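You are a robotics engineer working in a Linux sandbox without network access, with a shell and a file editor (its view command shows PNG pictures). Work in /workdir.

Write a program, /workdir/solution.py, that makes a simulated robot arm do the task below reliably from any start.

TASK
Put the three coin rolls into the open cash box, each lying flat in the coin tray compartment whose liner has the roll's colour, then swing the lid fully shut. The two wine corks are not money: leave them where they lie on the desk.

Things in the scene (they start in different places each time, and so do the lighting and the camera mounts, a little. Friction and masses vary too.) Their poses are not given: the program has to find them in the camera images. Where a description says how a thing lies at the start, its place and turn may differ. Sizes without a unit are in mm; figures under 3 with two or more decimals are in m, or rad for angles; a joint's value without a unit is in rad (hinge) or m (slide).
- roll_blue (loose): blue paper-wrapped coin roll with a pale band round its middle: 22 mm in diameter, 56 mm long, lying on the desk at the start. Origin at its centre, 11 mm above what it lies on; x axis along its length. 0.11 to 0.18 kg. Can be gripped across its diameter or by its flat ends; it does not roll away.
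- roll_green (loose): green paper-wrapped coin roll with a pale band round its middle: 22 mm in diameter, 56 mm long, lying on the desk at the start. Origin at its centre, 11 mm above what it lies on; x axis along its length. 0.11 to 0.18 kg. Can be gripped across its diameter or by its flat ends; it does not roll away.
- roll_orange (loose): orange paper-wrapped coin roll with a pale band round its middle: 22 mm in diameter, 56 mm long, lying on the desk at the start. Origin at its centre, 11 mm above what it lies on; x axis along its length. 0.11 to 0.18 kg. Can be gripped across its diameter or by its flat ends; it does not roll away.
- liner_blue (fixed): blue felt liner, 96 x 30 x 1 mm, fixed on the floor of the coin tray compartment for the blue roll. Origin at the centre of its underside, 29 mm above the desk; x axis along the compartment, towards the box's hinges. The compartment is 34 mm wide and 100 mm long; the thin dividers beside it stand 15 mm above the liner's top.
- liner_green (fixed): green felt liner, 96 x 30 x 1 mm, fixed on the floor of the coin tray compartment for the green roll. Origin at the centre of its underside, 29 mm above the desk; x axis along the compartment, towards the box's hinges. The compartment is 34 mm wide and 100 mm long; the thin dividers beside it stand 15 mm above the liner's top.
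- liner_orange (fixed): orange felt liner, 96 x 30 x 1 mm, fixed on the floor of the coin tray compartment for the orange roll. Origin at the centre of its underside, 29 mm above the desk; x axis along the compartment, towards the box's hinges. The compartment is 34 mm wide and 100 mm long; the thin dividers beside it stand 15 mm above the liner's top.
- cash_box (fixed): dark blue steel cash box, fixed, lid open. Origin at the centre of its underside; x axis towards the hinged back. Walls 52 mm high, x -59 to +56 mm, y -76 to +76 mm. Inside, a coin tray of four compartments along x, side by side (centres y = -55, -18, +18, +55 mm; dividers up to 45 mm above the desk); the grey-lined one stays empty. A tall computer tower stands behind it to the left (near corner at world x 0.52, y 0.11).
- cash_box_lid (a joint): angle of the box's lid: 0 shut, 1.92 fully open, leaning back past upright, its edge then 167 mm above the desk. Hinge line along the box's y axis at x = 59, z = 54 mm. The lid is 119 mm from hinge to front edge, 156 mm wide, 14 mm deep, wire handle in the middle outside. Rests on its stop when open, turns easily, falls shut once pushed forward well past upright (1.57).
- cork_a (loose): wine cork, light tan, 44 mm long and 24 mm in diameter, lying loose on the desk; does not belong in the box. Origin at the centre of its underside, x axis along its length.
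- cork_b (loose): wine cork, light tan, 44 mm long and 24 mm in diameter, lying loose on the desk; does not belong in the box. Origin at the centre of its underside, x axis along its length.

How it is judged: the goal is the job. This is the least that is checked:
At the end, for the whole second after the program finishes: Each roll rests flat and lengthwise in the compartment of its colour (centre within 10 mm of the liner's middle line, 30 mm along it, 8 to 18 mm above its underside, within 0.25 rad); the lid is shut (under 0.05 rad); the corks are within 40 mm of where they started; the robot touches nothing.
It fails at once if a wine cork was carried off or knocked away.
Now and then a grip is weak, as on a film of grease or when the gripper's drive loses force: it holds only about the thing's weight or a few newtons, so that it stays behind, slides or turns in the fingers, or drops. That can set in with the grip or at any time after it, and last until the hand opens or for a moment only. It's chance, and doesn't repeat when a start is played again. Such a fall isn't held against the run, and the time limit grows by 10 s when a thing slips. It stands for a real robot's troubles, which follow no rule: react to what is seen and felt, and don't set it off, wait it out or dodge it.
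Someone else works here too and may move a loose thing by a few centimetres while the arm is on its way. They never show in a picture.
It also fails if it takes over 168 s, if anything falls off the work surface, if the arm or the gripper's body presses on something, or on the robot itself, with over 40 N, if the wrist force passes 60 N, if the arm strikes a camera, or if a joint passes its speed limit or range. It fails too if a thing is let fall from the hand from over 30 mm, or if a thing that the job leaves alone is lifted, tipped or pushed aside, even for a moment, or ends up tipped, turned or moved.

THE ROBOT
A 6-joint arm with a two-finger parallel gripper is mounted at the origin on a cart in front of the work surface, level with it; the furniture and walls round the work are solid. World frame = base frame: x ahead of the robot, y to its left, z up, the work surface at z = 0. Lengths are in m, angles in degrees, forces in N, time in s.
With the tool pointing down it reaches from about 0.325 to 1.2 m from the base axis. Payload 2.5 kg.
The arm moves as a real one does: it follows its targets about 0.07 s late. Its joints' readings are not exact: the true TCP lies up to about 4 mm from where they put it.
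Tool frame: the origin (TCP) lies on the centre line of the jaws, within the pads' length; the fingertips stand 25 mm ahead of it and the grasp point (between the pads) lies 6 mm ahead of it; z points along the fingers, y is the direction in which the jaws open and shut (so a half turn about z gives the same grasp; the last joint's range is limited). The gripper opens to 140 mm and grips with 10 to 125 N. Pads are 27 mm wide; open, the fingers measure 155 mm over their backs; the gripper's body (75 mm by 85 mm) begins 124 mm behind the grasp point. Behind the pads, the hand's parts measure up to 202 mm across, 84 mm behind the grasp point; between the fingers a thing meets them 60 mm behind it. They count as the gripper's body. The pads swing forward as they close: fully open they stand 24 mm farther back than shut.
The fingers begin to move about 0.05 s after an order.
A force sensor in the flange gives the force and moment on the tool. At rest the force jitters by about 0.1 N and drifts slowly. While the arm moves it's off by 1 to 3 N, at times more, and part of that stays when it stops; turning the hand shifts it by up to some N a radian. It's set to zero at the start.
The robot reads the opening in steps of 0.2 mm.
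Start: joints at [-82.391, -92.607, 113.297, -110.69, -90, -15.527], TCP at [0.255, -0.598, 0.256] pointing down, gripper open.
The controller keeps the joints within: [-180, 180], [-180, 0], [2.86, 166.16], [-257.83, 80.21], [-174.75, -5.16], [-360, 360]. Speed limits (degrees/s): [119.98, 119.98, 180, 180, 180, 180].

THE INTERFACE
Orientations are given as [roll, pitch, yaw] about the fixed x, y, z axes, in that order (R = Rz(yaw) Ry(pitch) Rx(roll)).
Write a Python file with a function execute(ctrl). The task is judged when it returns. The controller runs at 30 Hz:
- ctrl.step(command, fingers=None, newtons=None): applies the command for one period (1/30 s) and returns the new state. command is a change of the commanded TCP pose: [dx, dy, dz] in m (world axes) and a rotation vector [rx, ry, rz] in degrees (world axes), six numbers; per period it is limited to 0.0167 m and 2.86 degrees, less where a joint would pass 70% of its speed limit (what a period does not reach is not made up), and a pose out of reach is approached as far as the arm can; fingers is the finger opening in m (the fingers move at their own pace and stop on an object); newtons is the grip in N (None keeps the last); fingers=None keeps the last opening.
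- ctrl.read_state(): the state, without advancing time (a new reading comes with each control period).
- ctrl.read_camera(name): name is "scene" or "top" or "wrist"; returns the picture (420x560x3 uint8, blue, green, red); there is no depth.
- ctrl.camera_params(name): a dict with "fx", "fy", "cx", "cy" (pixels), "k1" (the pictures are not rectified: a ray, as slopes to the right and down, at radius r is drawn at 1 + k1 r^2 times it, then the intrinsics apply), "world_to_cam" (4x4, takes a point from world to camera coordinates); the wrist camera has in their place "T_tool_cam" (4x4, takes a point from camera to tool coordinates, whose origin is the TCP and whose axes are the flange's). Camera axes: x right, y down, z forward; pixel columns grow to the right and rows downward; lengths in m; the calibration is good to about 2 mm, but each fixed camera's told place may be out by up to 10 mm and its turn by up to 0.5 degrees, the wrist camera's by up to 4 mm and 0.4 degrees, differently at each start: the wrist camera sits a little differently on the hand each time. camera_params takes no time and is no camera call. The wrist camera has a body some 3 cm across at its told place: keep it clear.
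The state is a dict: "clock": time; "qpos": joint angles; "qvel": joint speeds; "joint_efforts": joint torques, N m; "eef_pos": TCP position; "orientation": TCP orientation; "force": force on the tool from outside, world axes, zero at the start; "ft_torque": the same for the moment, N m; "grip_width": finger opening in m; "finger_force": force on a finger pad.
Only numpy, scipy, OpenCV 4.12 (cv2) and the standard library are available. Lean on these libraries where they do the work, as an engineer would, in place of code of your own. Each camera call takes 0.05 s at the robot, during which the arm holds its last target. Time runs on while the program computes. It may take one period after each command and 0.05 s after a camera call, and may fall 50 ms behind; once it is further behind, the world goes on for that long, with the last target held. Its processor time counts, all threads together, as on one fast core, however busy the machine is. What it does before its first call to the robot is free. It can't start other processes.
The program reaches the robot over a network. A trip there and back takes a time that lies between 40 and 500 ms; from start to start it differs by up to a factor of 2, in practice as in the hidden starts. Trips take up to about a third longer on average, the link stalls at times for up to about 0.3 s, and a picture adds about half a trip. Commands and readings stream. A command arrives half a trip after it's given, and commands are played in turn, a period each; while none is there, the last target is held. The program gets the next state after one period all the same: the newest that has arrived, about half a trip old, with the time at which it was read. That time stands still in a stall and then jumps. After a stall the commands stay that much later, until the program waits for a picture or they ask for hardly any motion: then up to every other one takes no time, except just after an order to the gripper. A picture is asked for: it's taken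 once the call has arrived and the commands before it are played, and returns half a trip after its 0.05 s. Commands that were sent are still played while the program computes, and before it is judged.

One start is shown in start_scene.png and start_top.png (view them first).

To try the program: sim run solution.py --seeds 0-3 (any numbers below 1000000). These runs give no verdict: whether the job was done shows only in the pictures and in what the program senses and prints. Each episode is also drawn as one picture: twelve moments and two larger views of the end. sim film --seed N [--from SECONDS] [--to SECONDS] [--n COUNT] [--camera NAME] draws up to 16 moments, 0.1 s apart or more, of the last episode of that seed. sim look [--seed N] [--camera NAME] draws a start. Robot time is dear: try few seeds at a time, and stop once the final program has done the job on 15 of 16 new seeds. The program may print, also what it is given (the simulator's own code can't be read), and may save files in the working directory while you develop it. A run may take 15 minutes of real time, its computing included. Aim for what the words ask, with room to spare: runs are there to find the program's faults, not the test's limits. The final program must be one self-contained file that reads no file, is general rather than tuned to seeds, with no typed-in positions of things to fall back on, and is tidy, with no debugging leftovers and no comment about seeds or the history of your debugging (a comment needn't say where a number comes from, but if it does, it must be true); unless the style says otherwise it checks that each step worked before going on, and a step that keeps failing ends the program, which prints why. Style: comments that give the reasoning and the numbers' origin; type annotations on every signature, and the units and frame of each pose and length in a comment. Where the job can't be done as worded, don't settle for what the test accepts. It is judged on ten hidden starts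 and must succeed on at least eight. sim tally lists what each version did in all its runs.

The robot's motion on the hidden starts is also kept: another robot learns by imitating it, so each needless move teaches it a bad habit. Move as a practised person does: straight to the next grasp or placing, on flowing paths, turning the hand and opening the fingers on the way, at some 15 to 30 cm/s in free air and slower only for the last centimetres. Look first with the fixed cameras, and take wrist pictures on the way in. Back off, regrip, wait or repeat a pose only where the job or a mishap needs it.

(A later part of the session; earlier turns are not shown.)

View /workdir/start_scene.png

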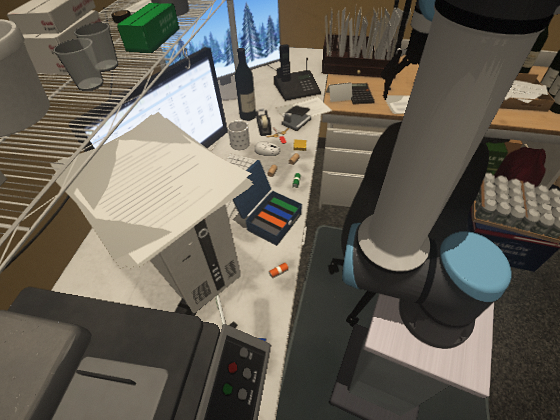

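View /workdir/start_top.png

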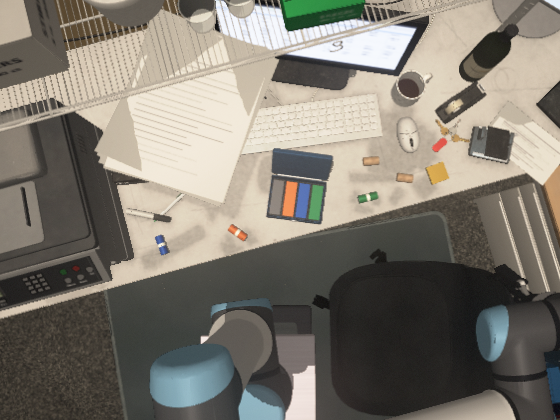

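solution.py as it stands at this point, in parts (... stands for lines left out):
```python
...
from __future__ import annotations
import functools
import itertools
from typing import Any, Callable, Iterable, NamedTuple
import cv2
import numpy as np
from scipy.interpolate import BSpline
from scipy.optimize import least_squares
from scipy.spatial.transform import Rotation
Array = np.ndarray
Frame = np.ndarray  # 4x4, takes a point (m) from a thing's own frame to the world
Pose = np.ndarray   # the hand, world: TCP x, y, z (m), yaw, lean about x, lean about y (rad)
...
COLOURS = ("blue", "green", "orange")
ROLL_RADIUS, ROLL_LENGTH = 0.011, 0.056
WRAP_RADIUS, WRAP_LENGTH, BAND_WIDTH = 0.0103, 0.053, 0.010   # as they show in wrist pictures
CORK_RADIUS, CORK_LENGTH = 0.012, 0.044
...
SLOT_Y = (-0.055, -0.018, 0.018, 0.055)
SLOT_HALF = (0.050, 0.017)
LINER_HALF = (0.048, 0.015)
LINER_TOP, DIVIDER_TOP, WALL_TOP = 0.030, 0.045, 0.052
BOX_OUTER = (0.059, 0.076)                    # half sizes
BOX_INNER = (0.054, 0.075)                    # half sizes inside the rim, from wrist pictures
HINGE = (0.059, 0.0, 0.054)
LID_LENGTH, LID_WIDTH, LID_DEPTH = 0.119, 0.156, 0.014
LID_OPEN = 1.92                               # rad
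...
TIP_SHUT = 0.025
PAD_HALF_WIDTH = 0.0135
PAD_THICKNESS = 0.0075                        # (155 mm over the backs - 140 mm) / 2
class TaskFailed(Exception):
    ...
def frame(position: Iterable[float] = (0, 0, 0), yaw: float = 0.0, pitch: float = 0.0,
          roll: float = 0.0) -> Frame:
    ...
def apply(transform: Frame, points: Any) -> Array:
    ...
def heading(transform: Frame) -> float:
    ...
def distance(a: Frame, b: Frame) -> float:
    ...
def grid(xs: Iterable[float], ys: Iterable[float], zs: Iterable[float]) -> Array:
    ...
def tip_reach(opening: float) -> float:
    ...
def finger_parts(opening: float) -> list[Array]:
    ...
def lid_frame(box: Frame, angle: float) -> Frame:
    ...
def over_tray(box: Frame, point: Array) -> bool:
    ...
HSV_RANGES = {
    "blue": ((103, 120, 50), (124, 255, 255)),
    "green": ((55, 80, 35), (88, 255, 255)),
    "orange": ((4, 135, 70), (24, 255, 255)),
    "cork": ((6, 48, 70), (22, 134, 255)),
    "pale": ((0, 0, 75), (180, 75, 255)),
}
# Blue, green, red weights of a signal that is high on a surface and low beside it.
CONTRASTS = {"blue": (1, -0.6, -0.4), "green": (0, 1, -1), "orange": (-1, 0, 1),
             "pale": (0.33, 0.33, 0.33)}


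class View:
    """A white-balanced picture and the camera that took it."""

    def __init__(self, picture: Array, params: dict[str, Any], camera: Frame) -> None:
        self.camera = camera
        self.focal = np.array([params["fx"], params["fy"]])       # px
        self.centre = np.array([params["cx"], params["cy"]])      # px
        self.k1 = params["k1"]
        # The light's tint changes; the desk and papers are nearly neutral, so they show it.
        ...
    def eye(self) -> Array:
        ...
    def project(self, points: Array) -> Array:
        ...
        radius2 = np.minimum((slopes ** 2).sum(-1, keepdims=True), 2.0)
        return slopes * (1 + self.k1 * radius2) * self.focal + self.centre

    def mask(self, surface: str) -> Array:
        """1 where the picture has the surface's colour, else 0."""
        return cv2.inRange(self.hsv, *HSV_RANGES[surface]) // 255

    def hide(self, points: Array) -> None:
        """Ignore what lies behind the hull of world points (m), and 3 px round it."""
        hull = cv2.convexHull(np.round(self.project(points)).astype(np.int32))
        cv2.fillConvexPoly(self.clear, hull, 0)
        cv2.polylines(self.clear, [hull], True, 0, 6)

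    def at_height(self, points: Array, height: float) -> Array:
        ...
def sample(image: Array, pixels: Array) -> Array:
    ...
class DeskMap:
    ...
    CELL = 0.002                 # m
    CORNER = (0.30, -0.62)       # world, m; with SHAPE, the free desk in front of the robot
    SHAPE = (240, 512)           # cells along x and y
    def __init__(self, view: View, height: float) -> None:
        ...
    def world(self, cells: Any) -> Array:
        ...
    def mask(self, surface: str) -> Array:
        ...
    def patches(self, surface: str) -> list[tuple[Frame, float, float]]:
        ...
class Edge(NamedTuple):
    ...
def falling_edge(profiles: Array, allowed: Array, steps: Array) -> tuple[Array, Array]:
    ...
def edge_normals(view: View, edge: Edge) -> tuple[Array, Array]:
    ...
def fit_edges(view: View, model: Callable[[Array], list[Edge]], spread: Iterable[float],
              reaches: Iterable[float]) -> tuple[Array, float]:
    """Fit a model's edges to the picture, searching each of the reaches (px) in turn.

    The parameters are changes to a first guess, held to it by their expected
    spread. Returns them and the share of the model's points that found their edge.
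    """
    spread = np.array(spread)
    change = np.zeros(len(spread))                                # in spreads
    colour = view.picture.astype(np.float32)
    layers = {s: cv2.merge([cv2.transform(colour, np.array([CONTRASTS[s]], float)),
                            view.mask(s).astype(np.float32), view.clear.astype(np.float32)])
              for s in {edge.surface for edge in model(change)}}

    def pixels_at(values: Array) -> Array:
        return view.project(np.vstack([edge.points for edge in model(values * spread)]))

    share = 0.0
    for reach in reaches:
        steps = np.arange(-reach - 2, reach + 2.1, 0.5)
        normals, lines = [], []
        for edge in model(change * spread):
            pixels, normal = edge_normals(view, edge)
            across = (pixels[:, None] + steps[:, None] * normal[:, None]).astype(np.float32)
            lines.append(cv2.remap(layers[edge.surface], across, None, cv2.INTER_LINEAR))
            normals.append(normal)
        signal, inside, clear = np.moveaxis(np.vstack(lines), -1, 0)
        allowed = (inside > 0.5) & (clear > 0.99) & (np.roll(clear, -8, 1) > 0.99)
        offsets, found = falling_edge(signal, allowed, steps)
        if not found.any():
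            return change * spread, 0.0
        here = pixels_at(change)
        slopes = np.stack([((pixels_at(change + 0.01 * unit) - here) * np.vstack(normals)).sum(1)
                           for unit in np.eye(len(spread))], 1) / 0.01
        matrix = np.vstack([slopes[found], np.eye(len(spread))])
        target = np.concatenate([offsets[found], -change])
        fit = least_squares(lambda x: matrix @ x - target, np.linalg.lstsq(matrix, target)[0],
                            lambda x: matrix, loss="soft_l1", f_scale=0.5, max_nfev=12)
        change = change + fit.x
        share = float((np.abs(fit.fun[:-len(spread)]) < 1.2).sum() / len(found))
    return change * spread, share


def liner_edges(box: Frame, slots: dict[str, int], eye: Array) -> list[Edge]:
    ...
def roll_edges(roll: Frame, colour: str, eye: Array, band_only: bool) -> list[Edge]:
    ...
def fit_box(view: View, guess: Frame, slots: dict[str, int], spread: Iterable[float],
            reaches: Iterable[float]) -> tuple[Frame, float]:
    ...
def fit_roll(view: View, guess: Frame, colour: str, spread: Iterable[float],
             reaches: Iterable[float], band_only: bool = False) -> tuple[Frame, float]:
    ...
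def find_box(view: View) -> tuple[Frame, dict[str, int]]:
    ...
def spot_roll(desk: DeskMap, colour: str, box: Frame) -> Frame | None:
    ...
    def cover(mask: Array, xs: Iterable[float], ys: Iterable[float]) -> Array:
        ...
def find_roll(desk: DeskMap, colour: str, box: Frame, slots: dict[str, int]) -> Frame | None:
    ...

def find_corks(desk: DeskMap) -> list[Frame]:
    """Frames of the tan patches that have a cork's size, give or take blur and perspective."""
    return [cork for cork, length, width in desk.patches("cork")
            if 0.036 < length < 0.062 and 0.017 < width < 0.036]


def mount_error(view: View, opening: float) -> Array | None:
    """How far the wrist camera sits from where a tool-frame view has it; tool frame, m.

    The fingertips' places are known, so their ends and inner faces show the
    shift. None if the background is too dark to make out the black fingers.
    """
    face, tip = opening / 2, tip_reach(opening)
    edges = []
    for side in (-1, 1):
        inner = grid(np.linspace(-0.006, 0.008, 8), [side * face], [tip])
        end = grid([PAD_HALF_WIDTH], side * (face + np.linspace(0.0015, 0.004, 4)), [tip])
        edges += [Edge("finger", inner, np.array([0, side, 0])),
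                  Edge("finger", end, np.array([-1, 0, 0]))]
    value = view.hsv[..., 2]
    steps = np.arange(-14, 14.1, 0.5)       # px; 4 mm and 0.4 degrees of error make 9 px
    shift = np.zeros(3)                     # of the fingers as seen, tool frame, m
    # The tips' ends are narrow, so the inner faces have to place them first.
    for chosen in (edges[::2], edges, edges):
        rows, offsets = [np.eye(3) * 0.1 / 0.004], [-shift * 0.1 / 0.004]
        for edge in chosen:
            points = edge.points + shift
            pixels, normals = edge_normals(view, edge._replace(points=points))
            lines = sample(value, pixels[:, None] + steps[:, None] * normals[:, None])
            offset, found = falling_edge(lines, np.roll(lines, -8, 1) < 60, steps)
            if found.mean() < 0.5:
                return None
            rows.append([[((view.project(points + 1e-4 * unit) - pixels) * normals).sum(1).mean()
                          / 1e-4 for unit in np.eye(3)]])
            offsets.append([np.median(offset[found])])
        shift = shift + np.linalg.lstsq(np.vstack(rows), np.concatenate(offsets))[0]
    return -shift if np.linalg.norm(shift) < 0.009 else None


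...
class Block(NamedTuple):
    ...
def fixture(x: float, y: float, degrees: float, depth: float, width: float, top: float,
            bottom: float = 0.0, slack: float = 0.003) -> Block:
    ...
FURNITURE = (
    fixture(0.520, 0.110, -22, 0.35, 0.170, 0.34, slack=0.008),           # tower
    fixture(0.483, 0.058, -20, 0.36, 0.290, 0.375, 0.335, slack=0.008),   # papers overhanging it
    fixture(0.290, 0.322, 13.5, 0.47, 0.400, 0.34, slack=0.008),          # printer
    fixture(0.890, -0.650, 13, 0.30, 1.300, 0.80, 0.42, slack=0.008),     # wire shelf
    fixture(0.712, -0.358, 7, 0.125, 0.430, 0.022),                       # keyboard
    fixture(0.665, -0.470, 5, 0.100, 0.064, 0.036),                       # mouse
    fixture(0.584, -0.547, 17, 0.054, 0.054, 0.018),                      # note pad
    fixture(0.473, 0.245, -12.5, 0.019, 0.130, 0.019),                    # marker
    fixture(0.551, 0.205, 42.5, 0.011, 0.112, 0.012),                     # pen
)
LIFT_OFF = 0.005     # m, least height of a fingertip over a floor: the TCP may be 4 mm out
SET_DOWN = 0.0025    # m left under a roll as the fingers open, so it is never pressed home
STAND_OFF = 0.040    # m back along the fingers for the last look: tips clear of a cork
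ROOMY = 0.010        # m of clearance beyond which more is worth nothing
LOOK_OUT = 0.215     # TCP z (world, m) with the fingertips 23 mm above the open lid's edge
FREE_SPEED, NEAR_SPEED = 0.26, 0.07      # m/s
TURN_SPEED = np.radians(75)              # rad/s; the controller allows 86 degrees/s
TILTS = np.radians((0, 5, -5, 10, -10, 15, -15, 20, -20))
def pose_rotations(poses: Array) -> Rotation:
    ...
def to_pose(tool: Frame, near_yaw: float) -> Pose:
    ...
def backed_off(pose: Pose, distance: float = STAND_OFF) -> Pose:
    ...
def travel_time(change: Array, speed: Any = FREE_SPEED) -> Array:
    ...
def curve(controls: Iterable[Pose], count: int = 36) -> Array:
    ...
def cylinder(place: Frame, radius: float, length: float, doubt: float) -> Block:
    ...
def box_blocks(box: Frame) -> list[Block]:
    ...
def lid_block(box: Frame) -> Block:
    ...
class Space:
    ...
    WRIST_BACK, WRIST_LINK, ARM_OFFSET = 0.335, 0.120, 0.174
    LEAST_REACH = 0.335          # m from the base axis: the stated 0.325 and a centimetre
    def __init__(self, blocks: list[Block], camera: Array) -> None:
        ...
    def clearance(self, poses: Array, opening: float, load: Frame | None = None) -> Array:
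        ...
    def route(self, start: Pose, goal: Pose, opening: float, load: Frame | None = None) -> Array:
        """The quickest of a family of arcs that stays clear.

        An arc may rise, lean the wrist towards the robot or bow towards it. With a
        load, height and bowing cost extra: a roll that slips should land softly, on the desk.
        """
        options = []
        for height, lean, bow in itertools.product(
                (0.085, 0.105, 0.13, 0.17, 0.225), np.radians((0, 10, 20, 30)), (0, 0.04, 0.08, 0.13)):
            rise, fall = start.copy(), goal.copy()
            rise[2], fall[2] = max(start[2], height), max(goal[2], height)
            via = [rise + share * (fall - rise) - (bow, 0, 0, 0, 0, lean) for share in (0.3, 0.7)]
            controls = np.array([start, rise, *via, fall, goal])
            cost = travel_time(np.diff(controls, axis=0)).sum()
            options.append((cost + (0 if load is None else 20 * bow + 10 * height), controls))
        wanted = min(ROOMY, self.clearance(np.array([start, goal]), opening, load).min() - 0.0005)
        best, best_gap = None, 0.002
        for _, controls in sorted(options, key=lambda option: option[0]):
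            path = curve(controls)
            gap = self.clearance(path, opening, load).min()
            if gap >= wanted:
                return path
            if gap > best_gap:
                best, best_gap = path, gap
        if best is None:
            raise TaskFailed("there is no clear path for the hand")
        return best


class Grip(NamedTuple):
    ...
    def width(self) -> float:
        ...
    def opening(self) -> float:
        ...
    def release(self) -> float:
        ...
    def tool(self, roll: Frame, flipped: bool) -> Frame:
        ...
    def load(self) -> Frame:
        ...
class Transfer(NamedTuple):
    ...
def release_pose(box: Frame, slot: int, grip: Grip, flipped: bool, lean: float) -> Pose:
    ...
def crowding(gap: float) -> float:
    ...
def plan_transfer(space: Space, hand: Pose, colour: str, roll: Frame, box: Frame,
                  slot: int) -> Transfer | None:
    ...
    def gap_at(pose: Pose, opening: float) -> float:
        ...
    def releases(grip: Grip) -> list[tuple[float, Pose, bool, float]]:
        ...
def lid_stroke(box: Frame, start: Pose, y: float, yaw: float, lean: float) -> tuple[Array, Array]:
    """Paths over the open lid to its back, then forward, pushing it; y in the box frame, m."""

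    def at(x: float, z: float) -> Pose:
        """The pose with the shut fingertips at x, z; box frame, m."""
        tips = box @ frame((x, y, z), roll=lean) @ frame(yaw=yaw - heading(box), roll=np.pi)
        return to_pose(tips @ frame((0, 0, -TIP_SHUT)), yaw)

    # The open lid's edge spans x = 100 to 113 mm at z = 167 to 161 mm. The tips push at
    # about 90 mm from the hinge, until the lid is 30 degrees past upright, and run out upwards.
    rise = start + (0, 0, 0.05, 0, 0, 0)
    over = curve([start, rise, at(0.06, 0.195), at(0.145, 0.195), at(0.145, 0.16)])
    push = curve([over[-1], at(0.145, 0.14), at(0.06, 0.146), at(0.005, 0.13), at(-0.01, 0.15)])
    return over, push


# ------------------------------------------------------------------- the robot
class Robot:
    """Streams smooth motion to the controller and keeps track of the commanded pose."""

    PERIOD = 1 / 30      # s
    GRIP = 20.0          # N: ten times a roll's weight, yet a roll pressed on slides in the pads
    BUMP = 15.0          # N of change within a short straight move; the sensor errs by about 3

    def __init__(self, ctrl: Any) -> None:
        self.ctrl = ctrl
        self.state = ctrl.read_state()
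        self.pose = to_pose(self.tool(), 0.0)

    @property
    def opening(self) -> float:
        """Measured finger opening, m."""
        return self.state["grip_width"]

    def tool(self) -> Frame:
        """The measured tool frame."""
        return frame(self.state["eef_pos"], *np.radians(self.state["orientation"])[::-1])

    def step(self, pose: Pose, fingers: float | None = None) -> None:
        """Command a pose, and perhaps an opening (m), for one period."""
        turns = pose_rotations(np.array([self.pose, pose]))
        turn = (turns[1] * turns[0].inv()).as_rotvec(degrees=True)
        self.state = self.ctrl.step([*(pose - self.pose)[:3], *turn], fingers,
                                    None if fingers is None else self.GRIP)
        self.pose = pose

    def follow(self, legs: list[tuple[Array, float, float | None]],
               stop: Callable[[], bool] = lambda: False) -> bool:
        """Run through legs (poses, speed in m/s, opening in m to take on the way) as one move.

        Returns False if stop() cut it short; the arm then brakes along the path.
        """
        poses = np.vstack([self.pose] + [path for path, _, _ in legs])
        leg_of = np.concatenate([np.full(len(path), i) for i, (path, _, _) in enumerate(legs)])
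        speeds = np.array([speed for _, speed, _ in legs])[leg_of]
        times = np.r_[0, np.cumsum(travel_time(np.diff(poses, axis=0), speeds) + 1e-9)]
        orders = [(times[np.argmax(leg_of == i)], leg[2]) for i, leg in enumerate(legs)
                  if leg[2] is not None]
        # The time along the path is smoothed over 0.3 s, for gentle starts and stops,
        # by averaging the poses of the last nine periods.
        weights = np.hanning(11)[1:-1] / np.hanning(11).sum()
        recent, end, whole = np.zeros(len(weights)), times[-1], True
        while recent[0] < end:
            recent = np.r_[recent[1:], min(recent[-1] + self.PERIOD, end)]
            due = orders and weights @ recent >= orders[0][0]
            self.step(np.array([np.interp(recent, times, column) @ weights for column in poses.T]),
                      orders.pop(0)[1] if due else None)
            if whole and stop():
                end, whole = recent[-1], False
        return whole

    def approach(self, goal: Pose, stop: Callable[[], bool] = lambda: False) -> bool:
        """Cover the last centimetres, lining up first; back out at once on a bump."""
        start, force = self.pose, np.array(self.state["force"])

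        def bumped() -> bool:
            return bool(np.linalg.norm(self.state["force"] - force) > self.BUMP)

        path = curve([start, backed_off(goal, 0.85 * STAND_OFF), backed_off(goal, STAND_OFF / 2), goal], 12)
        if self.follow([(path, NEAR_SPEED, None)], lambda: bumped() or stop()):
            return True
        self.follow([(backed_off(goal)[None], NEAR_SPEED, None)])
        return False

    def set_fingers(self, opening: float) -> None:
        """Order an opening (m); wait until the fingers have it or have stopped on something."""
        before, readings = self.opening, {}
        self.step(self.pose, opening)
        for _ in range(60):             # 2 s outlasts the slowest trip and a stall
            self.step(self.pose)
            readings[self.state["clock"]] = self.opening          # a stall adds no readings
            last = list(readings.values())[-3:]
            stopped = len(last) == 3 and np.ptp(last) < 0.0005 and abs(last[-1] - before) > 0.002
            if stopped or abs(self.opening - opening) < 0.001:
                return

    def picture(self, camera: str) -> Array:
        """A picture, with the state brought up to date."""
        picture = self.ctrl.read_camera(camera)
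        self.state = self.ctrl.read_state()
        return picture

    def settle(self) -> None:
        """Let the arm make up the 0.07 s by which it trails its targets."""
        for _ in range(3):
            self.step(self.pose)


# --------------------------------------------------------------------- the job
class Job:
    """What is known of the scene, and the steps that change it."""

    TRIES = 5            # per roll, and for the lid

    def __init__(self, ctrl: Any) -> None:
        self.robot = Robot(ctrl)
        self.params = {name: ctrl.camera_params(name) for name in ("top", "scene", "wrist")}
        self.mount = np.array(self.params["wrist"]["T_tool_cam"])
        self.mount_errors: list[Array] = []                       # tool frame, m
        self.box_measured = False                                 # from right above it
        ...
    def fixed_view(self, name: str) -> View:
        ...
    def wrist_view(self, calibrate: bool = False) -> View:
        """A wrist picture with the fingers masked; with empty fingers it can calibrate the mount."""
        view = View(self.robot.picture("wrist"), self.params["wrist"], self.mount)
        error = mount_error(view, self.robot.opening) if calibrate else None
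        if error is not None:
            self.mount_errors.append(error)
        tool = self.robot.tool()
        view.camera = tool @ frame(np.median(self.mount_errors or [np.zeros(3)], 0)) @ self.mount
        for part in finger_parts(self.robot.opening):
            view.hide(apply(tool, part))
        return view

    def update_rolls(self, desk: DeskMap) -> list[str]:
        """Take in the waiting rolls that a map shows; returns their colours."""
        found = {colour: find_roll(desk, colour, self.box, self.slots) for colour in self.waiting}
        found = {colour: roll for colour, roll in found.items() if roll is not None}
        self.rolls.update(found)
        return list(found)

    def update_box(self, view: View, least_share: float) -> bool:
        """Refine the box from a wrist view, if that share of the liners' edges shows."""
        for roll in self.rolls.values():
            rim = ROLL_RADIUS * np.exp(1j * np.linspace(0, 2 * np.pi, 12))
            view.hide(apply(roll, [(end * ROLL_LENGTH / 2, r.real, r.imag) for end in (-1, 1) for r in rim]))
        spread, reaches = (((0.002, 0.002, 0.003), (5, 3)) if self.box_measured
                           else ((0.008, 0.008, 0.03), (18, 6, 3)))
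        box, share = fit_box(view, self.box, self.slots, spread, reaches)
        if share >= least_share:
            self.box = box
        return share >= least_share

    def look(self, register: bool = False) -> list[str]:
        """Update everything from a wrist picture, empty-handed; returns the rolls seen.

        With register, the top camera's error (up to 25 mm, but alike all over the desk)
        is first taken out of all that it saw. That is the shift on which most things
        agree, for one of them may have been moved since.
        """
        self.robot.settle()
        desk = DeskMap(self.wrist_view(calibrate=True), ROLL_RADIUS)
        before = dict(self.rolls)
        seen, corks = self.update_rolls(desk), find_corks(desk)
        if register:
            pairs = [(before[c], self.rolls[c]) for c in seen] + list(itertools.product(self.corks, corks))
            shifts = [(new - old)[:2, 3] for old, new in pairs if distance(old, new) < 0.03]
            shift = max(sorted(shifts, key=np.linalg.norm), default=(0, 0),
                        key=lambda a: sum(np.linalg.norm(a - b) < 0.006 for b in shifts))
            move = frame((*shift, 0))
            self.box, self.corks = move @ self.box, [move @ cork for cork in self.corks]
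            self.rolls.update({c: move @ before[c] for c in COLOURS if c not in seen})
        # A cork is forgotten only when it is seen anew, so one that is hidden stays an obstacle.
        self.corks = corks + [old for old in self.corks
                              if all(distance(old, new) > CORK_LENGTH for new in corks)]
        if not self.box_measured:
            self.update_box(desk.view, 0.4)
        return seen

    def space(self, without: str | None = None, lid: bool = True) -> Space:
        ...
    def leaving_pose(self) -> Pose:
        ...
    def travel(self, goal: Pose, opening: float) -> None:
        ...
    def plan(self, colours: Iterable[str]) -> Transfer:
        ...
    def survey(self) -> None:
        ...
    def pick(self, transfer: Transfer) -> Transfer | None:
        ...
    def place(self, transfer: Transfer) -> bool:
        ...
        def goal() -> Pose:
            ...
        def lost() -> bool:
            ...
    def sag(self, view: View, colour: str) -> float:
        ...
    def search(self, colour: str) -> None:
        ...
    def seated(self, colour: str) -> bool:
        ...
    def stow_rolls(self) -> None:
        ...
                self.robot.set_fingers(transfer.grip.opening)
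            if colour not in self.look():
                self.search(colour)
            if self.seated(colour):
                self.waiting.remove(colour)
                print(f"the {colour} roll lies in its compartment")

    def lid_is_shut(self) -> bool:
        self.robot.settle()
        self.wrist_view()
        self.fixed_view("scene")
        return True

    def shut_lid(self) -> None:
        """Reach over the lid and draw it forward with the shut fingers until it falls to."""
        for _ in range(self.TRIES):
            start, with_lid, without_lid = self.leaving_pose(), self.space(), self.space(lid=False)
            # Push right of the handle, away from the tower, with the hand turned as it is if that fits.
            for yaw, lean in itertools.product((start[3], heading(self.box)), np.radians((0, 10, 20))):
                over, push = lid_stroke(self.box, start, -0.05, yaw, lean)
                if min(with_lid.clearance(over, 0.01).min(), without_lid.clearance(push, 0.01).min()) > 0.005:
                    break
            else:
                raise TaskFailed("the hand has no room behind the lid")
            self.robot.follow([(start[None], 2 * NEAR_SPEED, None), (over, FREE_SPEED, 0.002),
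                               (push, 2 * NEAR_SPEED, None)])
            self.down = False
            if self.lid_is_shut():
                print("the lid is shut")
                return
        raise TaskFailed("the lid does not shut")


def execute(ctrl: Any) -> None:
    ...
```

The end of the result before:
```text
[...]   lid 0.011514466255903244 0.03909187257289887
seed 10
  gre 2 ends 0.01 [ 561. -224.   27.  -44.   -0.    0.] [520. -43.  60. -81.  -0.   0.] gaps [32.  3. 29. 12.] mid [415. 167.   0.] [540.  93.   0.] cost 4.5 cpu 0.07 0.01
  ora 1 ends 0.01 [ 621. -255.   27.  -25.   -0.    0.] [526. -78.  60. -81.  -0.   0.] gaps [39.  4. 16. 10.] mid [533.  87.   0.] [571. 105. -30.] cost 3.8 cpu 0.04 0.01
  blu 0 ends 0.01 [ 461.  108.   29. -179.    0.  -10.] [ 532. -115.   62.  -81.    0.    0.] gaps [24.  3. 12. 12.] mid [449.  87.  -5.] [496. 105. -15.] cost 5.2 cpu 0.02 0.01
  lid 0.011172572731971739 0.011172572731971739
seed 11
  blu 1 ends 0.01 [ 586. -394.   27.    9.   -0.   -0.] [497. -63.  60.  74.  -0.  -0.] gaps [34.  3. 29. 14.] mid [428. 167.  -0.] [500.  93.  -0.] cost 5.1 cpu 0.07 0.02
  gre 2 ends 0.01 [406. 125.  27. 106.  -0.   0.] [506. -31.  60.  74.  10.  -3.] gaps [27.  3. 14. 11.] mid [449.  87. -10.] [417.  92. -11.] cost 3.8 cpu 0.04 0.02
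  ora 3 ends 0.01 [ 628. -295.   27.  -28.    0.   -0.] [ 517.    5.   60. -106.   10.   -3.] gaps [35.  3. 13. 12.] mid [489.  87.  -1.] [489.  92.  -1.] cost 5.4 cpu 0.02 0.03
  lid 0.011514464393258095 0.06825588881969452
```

```bash
cd /workdir; sed -i 's/cost = travel_time(np.diff(controls, axis=0)).sum()$/cost = travel_time(np.diff(controls, axis=0)).sum() + lean/' solution.py
cat > dev/tail.py <<'E'

import pickle,time
_ex=execute
LOG=dict(pics=[],st=[])
class W:
    def __init__(s,c):s.c=c;s.camera_params=c.camera_params;s.read_state=c.read_state
    def step(s,a,f=None,n=None):
        r=s.c.step(a,f,n);LOG['st'].append((a,f,r));return r
    def read_camera(s,n):
        im=s.c.read_camera(n);LOG['pics'].append(dict(n=n,im=im,s=s.c.read_state(),p=s.c.camera_params(n)));return im
_sh=lambda F:'(%.1f %.1f %.1f y%.1f p%.1f)'%(*(F[:3,3]*1e3),np.degrees(heading(F)),np.degrees(F[2,0]))
def _w(name):
    f=getattr(Job,name)
    def g(s,*a,**k):
        r=f(s,*a,**k);t='%.1f '%s.robot.state['clock']+name
        LOG['pics'][-1].setdefault('job',(s.box,s.slots,dict(s.rolls),list(s.corks),list(s.mount_errors)))
        if name=='look':
            if V or s.down or not r:print(t,[c+_sh(np.linalg.inv(s.box@frame((0,SLOT_Y[s.slots[c]],0)))@s.rolls[c] if over_tray(s.box,s.rolls[c][:3,3]) else s.rolls[c]) for c in r if V or over_tray(s.box,s.rolls[c][:3,3])],len(s.corks),(s.mount_errors[-1]*1e3).round(1) if s.mount_errors else None)
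        elif name=='plan':
            if V or not r.grip.by_ends:print(t,r.colour,r.grip.by_ends,round(np.degrees(r.grip.tilt)),r.grip.margin,round(np.degrees(r.lean)),'%.1f'%r.cost)
        elif name=='update_box':
            if V and (r or a[1]<.3) or (not r and a[1]<.3):print(t,r,_sh(s.box))
        elif name=='sag':
            if V or r>.002:print(t,round(r*1e3,1),s.robot.opening,s.robot.state['finger_force'])
        else:print(t,r)
        return r
    setattr(Job,name,g)
for n in('look','plan','update_box','sag','search','lid_is_shut'):_w(n)
def execute(ctrl):
    try:_ex(W(ctrl))
    finally:
        f='/workdir/dev/log_%d.pkl'%(time.time()*1e3%1e8);print(f);pickle.dump(LOG,open(f,'wb'))
E
cat > dev/run.sh <<'E'
cd /workdir; (cat solution.py; echo "V=${2:-0}"; cat dev/tail.py $3) > dev/dbg.py; sim run dev/dbg.py --seeds $1 | tee dev/out.txt | sed 's/peaks (.*limit)://'
awk '/^seed [0-9]+:/{s=$2;sub(":","",s)} /log_.*pkl/{system("mv "$1" dev/L"s".pkl")}' dev/out.txt
E
cat > dev/pv.py <<'E'
import sys,pickle,cv2,numpy as np
L=pickle.load(open('/workdir/dev/L%s.pkl'%sys.argv[1],'rb'));t=[]
for i,d in list(enumerate(L['pics']))[int(sys.argv[2]) if len(sys.argv)>2 else 0:][:16]:
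    im=d['im'].copy();cv2.putText(im,'%d t=%.1f'%(i,d['s']['clock']),(5,20),0,.7,(0,0,255),2);t.append(im)
while len(t)%4:t.append(t[0]*0)
cv2.imwrite('/workdir/dev/a.png',cv2.resize(np.vstack([np.hstack(t[i:i+4]) for i in range(0,len(t),4)]),None,fx=.85,fy=.85,interpolation=cv2.INTER_AREA))
E
bash dev/run.sh 0-1 1; python3 dev/pv.py 1
```

View /workdir/dev/a.png

```text
seed 0: ran (28.76 s, 0.47 s of it while the program computed)
   {'wrist_N': 11.66, 'joint_speed': 0.26}
  printed:
    0.2 plan green True 0 0.01 0 4.2
    3.1 look ['blue(597.4 -278.1 11.0 y-42.2 p0.0)', 'green(567.7 -202.7 11.0 y-16.5 p0.0)', 'orange(529.3 -321.7 11.0 y-12.1 p0.0)'] 2 [0.4 0.  3.8]
    3.1 plan green True 0 0.01 0 2.7
    4.6 look ['blue(595.7 -277.8 11.0 y-42.1 p-0.0)', 'green(566.1 -202.5 11.0 y-16.6 p0.0)', 'orange(527.9 -321.3 11.0 y-11.7 p0.0)'] 2 [ 0.2 -0.   4.3]
    4.6 plan green True 0 0.01 0 2.1
    7.6 sag 0.0 0.054945 21.133154332637787
    7.6 update_box True (516.1 -37.8 0.0 y-16.7 p0.0)
    9.2 look ['green(-4.3 -1.5 45.4 y0.2 p0.9)'] 2 [ 0.6 -0.1  2.3]
    the green roll lies in its compartment
    9.2 plan blue True 0 0.01 0 3.4
    11.2 look ['blue(596.2 -277.9 11.0 y-41.8 p0.0)', 'orange(528.4 -321.6 11.0 y-11.7 p0.0)'] 2 [ 0.2 -0.   4.2]
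    11.2 plan blue True 0 0.01 0 2.6
    14.6 sag 0.0 0.054945 21.003725230693817
    14.6 update_box True (516.2 -37.7 0.0 y-16.8 p0.0)
    16.2 look ['blue(-4.2 -1.3 44.3 y-0.6 p1.7)'] 2 [ 0.4 -0.1  3.3]
    the blue roll lies in its compartment
    16.2 plan orange True 0 0.01 5 4.0
    18.3 look ['orange(528.3 -322.4 11.0 y-11.3 p0.0)'] 2 [0.1 0.  3.9]
    18.3 plan orange True 0 0.01 5 3.0
    21.9 sag 0.0 0.054945 21.001460552215576
    21.9 update_box True (516.0 -37.4 0.0 y-16.8 p0.0)
    23.7 look ['orange(-4.5 0.7 40.7 y-0.4 p0.3)'] 2 [ 0.4 -0.1  3.7]
    the orange roll lies in its compartment
    27.4 lid_is_shut True
    the lid is shut
    /workdir/dev/log_16152359.pkl
seed 1: ran (28.64 s, 0.4 s of it while the program computed)
   {'wrist_N': 14.69, 'joint_speed': 0.46}
  printed:
    0.3 plan blue True 0 0.01 0 4.5
    2.6 look ['blue(567.3 -399.2 11.0 y6.2 p0.0)'] 3 None
    2.6 plan blue True 0 0.01 0 3.4
    4.0 look ['blue(563.0 -399.4 11.0 y6.7 p0.0)'] 3 [-0.3  3.6  3. ]
    4.0 plan blue True 0 0.01 0 2.9
    7.8 sag 0.0 0.054945 21.064023077487946
    7.8 update_box True (523.8 -122.4 0.0 y15.1 p0.0)
    9.4 look ['blue(-4.4 0.4 38.8 y-0.0 p0.2)', 'green(475.8 20.5 11.0 y-30.1 p0.0)'] 3 [-0.3  3.6  3. ]
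    the blue roll lies in its compartment
    9.4 plan green True 10 0.01 0 3.7
    11.2 look ['green(475.0 21.1 11.0 y-29.9 p-0.0)'] 3 [-0.4  3.6  3.5]
    11.2 plan green True 10 0.01 0 3.0
    14.5 sag 6.7 0.05439 27.337941527366638
    14.5 update_box True (524.1 -122.7 0.0 y15.1 p0.0)
    16.1 look ['green(-4.4 -2.4 42.7 y-0.3 p0.7)'] 3 [-0.1  3.8  1. ]
    the green roll lies in its compartment
    16.1 plan orange True -20 0.01 0 5.0
    18.5 look ['orange(443.7 125.0 11.0 y7.8 p0.0)'] 3 [-0.3  3.6  3.2]
    18.5 plan orange True -15 0.01 0 3.4
    22.1 sag 0.0 0.054945 20.269416868686676
    22.1 update_box True (523.8 -122.4 0.0 y15.1 p0.0)
    23.7 look ['orange(-4.1 1.0 40.5 y-0.1 p0.1)'] 3 [-0.4  3.6  3.3]
    the orange roll lies in its compartment
    27.2 lid_is_shut True
    the lid is shut
    /workdir/dev/log_16152530.pkl
seed 0 drawn, picture: /workdir/pics/film_15_0.png
seed 1 drawn, picture: /workdir/pics/film_15_1.png
2 run
```

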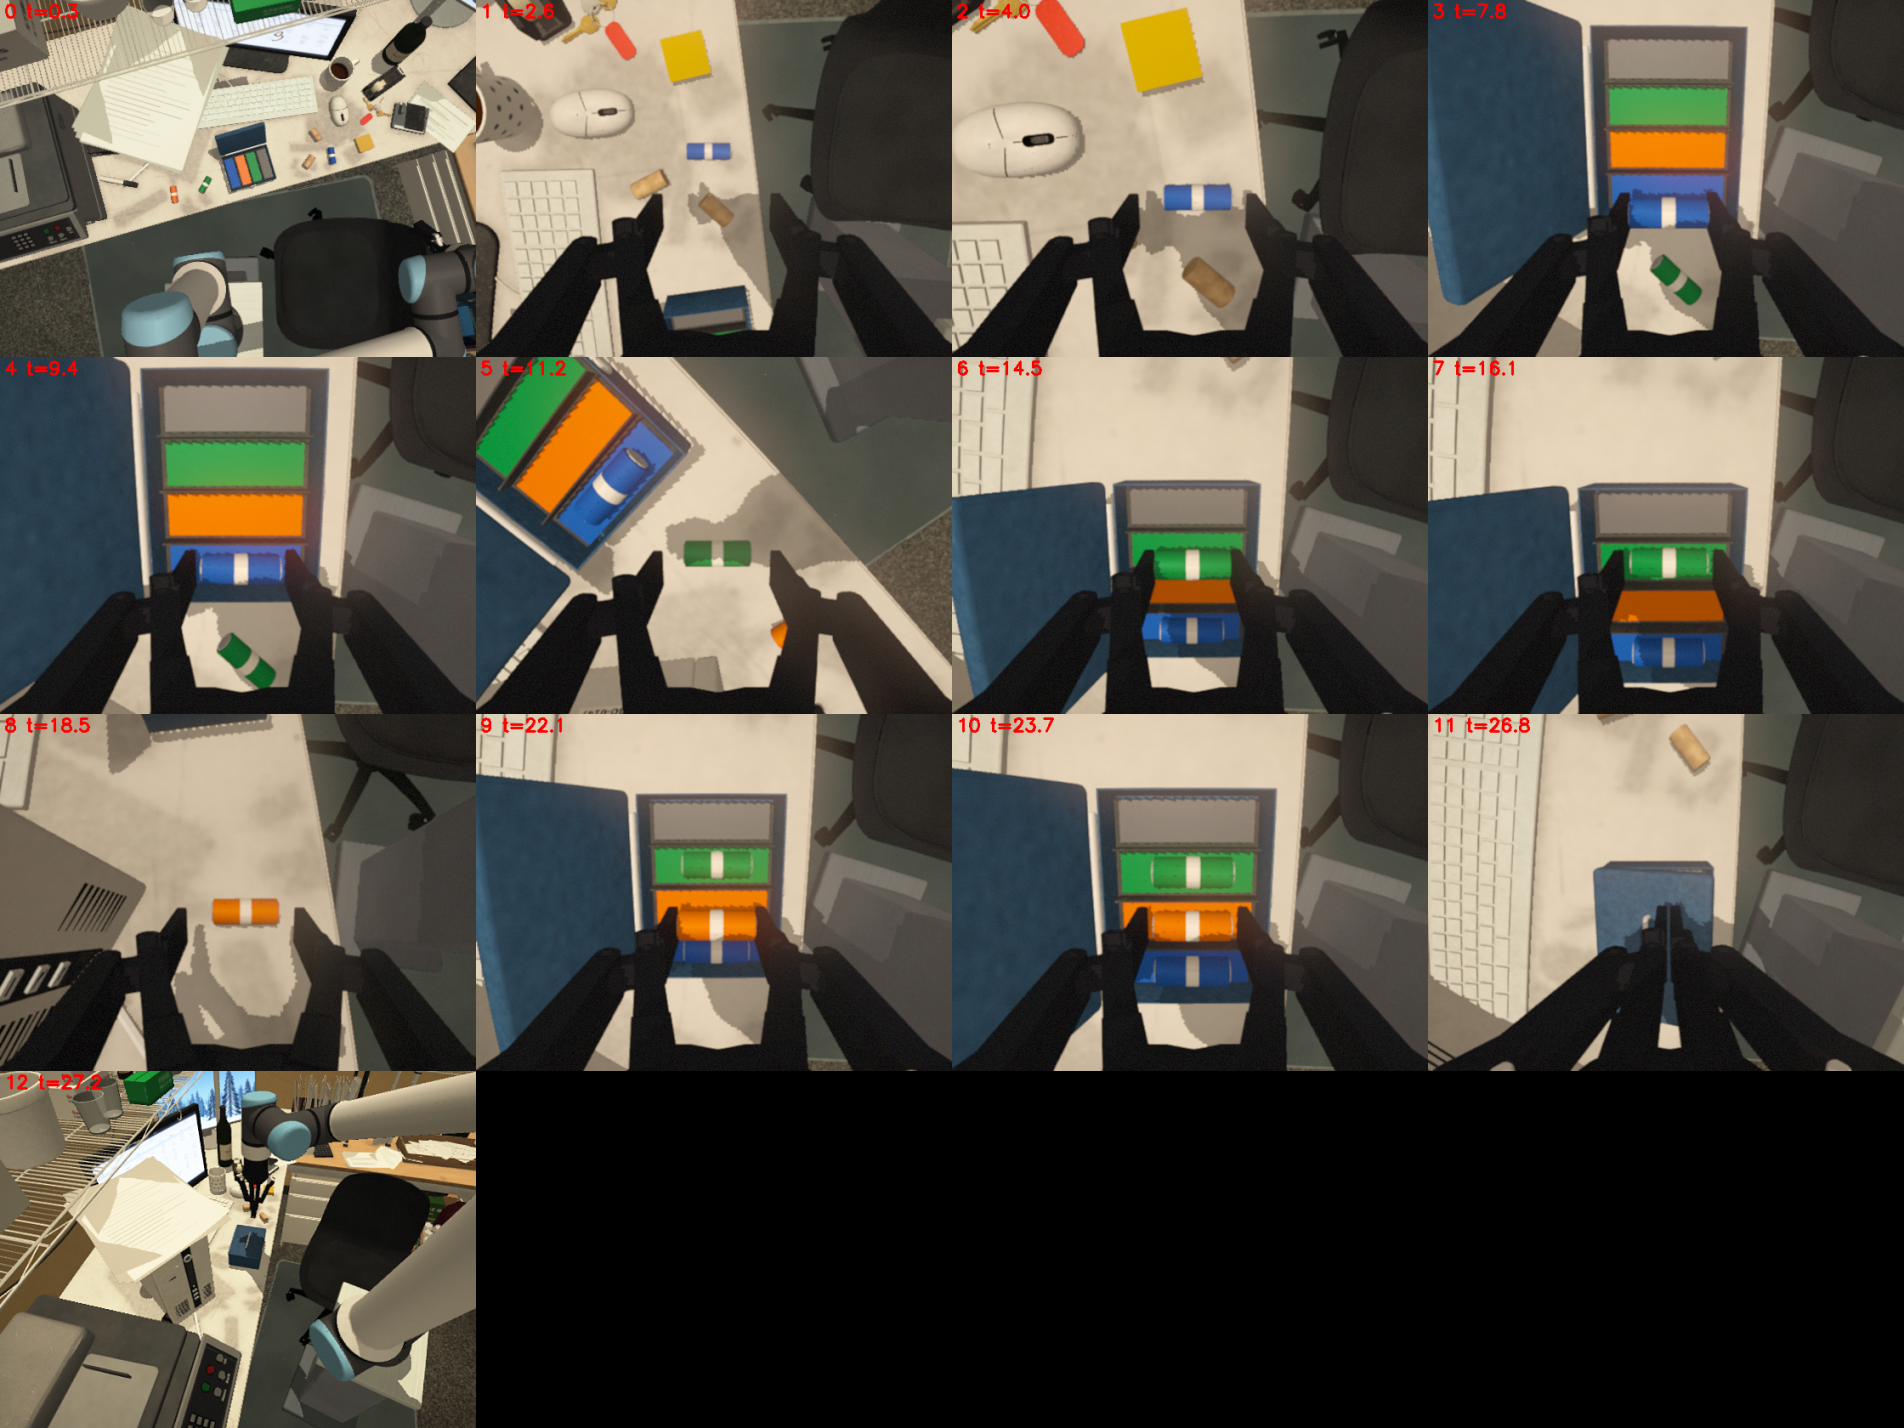

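```bash
cd /workdir; cat > dev/ed.py <<'E'
s=open('/workdir/solution.py').read()
def R(a,b):
    global s
    assert s.count(a)==1,(s.count(a),a)
    s=s.replace(a,b)
def B(a,b,new):
    global s
    i=s.index(a);j=s.index(b,i);s=s[:i]+new+s[j:]
def W():open('/workdir/solution.py','w').write(s)
E
cd dev; python3 - <<'E'
from ed import *
B("# Blue, green, red weights","\n\nclass View",'''# Blue, green, red weights of a signal that is high on a colour and low beside it.
CONTRASTS = {"blue": (1, -0.6, -0.4), "green": (0, 1, -1), "orange": (-1, 0, 1)}
''')
R("    def hide(self",'''    def signal(self, surface: str) -> Array:
        """An image that is high on a surface; only a pale one is bright in its darkest channel."""
        if surface == "pale":
            return functools.reduce(cv2.min, cv2.split(self.picture)).astype(np.float32)
        return cv2.transform(self.picture.astype(np.float32), np.array([CONTRASTS[surface]], float))

    def hide(self''')
B("    colour = view.picture.astype","              for s in {edge","    layers = {s: np.dstack([view.signal(s), view.mask(s), view.clear])\n")
R("calibrate=True","calibrate=not self.down")
R("with empty fingers it can calibrate the mount","open fingers can calibrate the mount")
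R("def mount_error(",'''def lid_angle(view: View, box: Frame) -> float | None:
    """The lid's angle (rad) as the scene camera sees it from the left; None if it cannot tell.

    While green or orange shows in the tray, the lid is still open. Otherwise the slope
    of its far edge against the desk tells whether it has come right down.
    """
    tray = grid(np.linspace(-0.04, 0.04, 9), np.linspace(-0.06, 0.06, 21), [WALL_TOP])
    if sample(view.mask("green") | view.mask("orange"), view.project(apply(box, tray[None]))).mean() > 0.08:
        return LID_OPEN
    rim = grid(np.linspace(0.02 - LID_LENGTH, -0.02, 24), [-LID_WIDTH / 2], [LID_DEPTH])
    (_, angle), share = fit_edges(
        view, lambda c: [Edge("pale", apply(lid_frame(box, c[1]), rim + (0, c[0], 0)), box[:3, 1])],
        (0.03, 0.3), (7, 3, 2))
    return float(angle) if share > 0.6 else None


def mount_error(''')
R("at(0.005, 0.13), at(-0.01, 0.15)])","at(0.0, 0.13),\n                  at(-0.02, 0.15), at(-0.03, 0.20)])")
B("    def lid_is_shut","    def shut_lid","")
B("            if self.lid_is_shut():","\n\ndef execute",'''            angle = self.settled_lid_angle()
            if angle < self.AJAR:
                print("the lid is shut")
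                return
            if angle < LID_OPEN:
                raise TaskFailed(f"something holds the lid {angle:.2f} rad ajar")
        raise TaskFailed(f"the lid is still open after {self.TRIES} pushes")

    def settled_lid_angle(self) -> float:
        """The lid's angle (rad), looked at again if it may still be falling."""
        for _ in range(3):
            angle = lid_angle(self.fixed_view("scene"), self.box)
            if angle is not None and angle < self.AJAR:
                break
        if angle is None:
            raise TaskFailed("the lid covers the tray, but whether it is right down cannot be seen")
        return angle
''')
R("# per roll, and for the lid\n","# per roll, and for the lid\n    AJAR = 0.05          # rad; the lid counts as shut below this\n")
W()
E
sed -i "s/'lid_is_shut'/'settled_lid_angle'/" tail.py
cat > probe.py <<'E'
_pl=Job.place
def place(s,t):
    r=_pl(s,t);ro=s.robot
    if r and t.grip.by_ends:
        p0=ro.pose.copy();n=s.box[:3,1];o=[]
        for sg in(-1,1):
            for i in range(12):ro.step(p0)
            f0=ro.state['force'].copy()
            for i in range(110):
                ro.step(ro.pose+np.r_[n*sg*8e-5,0,0,0])
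                if np.linalg.norm(ro.state['force']-f0)>1.5:break
            o.append(round((ro.state['eef_pos']-p0[:3])@n*1e3,1));ro.follow([(p0[None],.03,None)])
        print('PROBE slot',s.slots[t.colour],'lean',round(np.degrees(t.lean)),t.flipped,np.array(o))
    return r
Job.place=place
E
bash run.sh 2-5 0 dev/probe.py; sim tally
```

```text
seed 2: ran (38.98 s, 0.91 s of it while the program computed)
   {'wrist_N': 8.06, 'joint_speed': 0.44}; upsets: ['roll_blue was moved 19 mm at 2.4 s']
  printed:
    PROBE slot 1 lean 0 False [-3.3  3.9]
    17.0 look ['green(-4.0 -2.3 45.2 y0.1 p0.6)'] 3 [ 0.8 -0.   2.9]
    the green roll lies in its compartment
    17.0 plan blue False 0 0.01 0 12.5
    20.0 plan blue False 0 0.01 0 10.9
    23.8 sag 11.0 0.02109 20.00560462474823
    25.5 look ['blue(-4.9 1.7 38.5 y0.7 p1.3)'] 3 [ 0.4 -0.   4.3]
    the blue roll lies in its compartment
    25.5 plan orange False 10 0.01 -10 14.2
    28.2 plan orange False 10 0.01 -10 12.9
    34.0 look ['orange(-5.0 -5.0 39.2 y-1.8 p0.1)'] 3 [0.4 0.  4. ]
    the orange roll lies in its compartment
    37.5 settled_lid_angle 0.015028791950318936
    the lid is shut
    /workdir/dev/log_16328517.pkl
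seed 3: ran (47.46 s, 0.96 s of it while the program computed)
   {'wrist_N': 11.63, 'joint_speed': 0.39}; upsets: ['roll_blue was moved 25 mm at 2.1 s']
  printed:
    PROBE slot 3 lean 10 False [-4.1  5.1]
    16.6 look ['green(-4.4 -3.4 46.9 y-0.0 p-0.1)'] 3 [-1.9  0.9  4.2]
    the green roll lies in its compartment
    PROBE slot 0 lean 0 False [-5.7  4.7]
    30.7 look ['orange(-3.8 -2.5 41.9 y-0.7 p1.7)'] 3 [-2.3  0.9  6. ]
    the orange roll lies in its compartment
    30.7 plan blue False 0 0.01 0 11.1
    32.1 plan blue False 0 0.01 0 10.8
    the blue roll slipped out of the fingers
    35.6 plan blue False 0 0.01 0 11.2
    36.9 plan blue False 0 0.01 0 10.8
    40.7 sag 11.0 0.020905 21.17237091064453
    42.4 look ['blue(-11.2 4.7 38.7 y0.9 p1.8)'] 3 [-2.3  0.9  5.5]
    the blue roll lies in its compartment
    46.0 settled_lid_angle 0.007349616302563487
    the lid is shut
    /workdir/dev/log_16339849.pkl
seed 4: ran (46.01 s, 0.48 s of it while the program computed)
   {'wrist_N': 11.22, 'joint_speed': 0.34}
  printed:
    PROBE slot 1 lean 0 False [-3.1  3.8]
    15.1 look ['orange(-4.2 -1.0 42.7 y-0.1 p0.5)'] 2 [-2.8  0.8 -0.5]
    the orange roll lies in its compartment
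    PROBE slot 2 lean 5 False [-3.2  3.3]
    27.7 look ['blue(-4.1 -1.0 43.1 y-0.8 p1.2)'] 2 [-2.8  0.8 -0.4]
    the blue roll lies in its compartment
    PROBE slot 3 lean 15 False [-3.6  5. ]
    41.0 look ['green(-4.3 -1.6 44.4 y-0.3 p0.9)'] 2 [-2.8  0.8 -0.5]
    the green roll lies in its compartment
    44.5 settled_lid_angle 0.012765650820143094
    the lid is shut
    /workdir/dev/log_16333384.pkl
seed 5: ran (35.25 s, 0.76 s of it while the program computed)
   {'wrist_N': 7.62, 'joint_speed': 0.48}
  printed:
    PROBE slot 0 lean 0 False [-4.8  5.5]
    15.8 look ['blue(-4.4 0.5 38.3 y-0.5 p1.0)'] 2 [-4.8 -0.3  1.4]
    the blue roll lies in its compartment
    PROBE slot 2 lean 5 False [-3.3  3.4]
    28.2 look ['green(-4.2 -0.8 42.8 y0.1 p-0.2)'] 2 [-4.8 -0.2  1.3]
    the green roll lies in its compartment
    30.4 plan orange False 0 0.01 10 13.1
    32.4 plan orange False 0 0.01 10 11.9
    stopped: there is no clear path for the hand
    /workdir/dev/log_16325237.pkl
seed 2 drawn, picture: /workdir/pics/film_19_2.png
seed 3 drawn, picture: /workdir/pics/film_19_3.png
seed 4 drawn, picture: /workdir/pics/film_19_4.png
seed 5 drawn, picture: /workdir/pics/film_19_5.png
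4 run
version 1, dev/cap.py: 12 runs, on seeds 0-11; peak wrist force 0 N, highest fall 0 mm, largest shift of a thing to be left alone 0 mm
version 2, dev/ex.py: 1 runs, on seeds 0; peak wrist force 33 N, highest fall 0 mm, largest shift of a thing to be left alone 0 mm
version 3, dev/dbg.py: 2 runs, on seeds 0-1; peak wrist force 15 N, highest fall 0 mm, largest shift of a thing to be left alone 0 mm
version 4, dev/dbg.py: 4 runs, on seeds 2-5; peak wrist force 12 N, highest fall 14 mm, largest shift of a thing to be left alone 0 mm
The program as it stands hasn't run.
```

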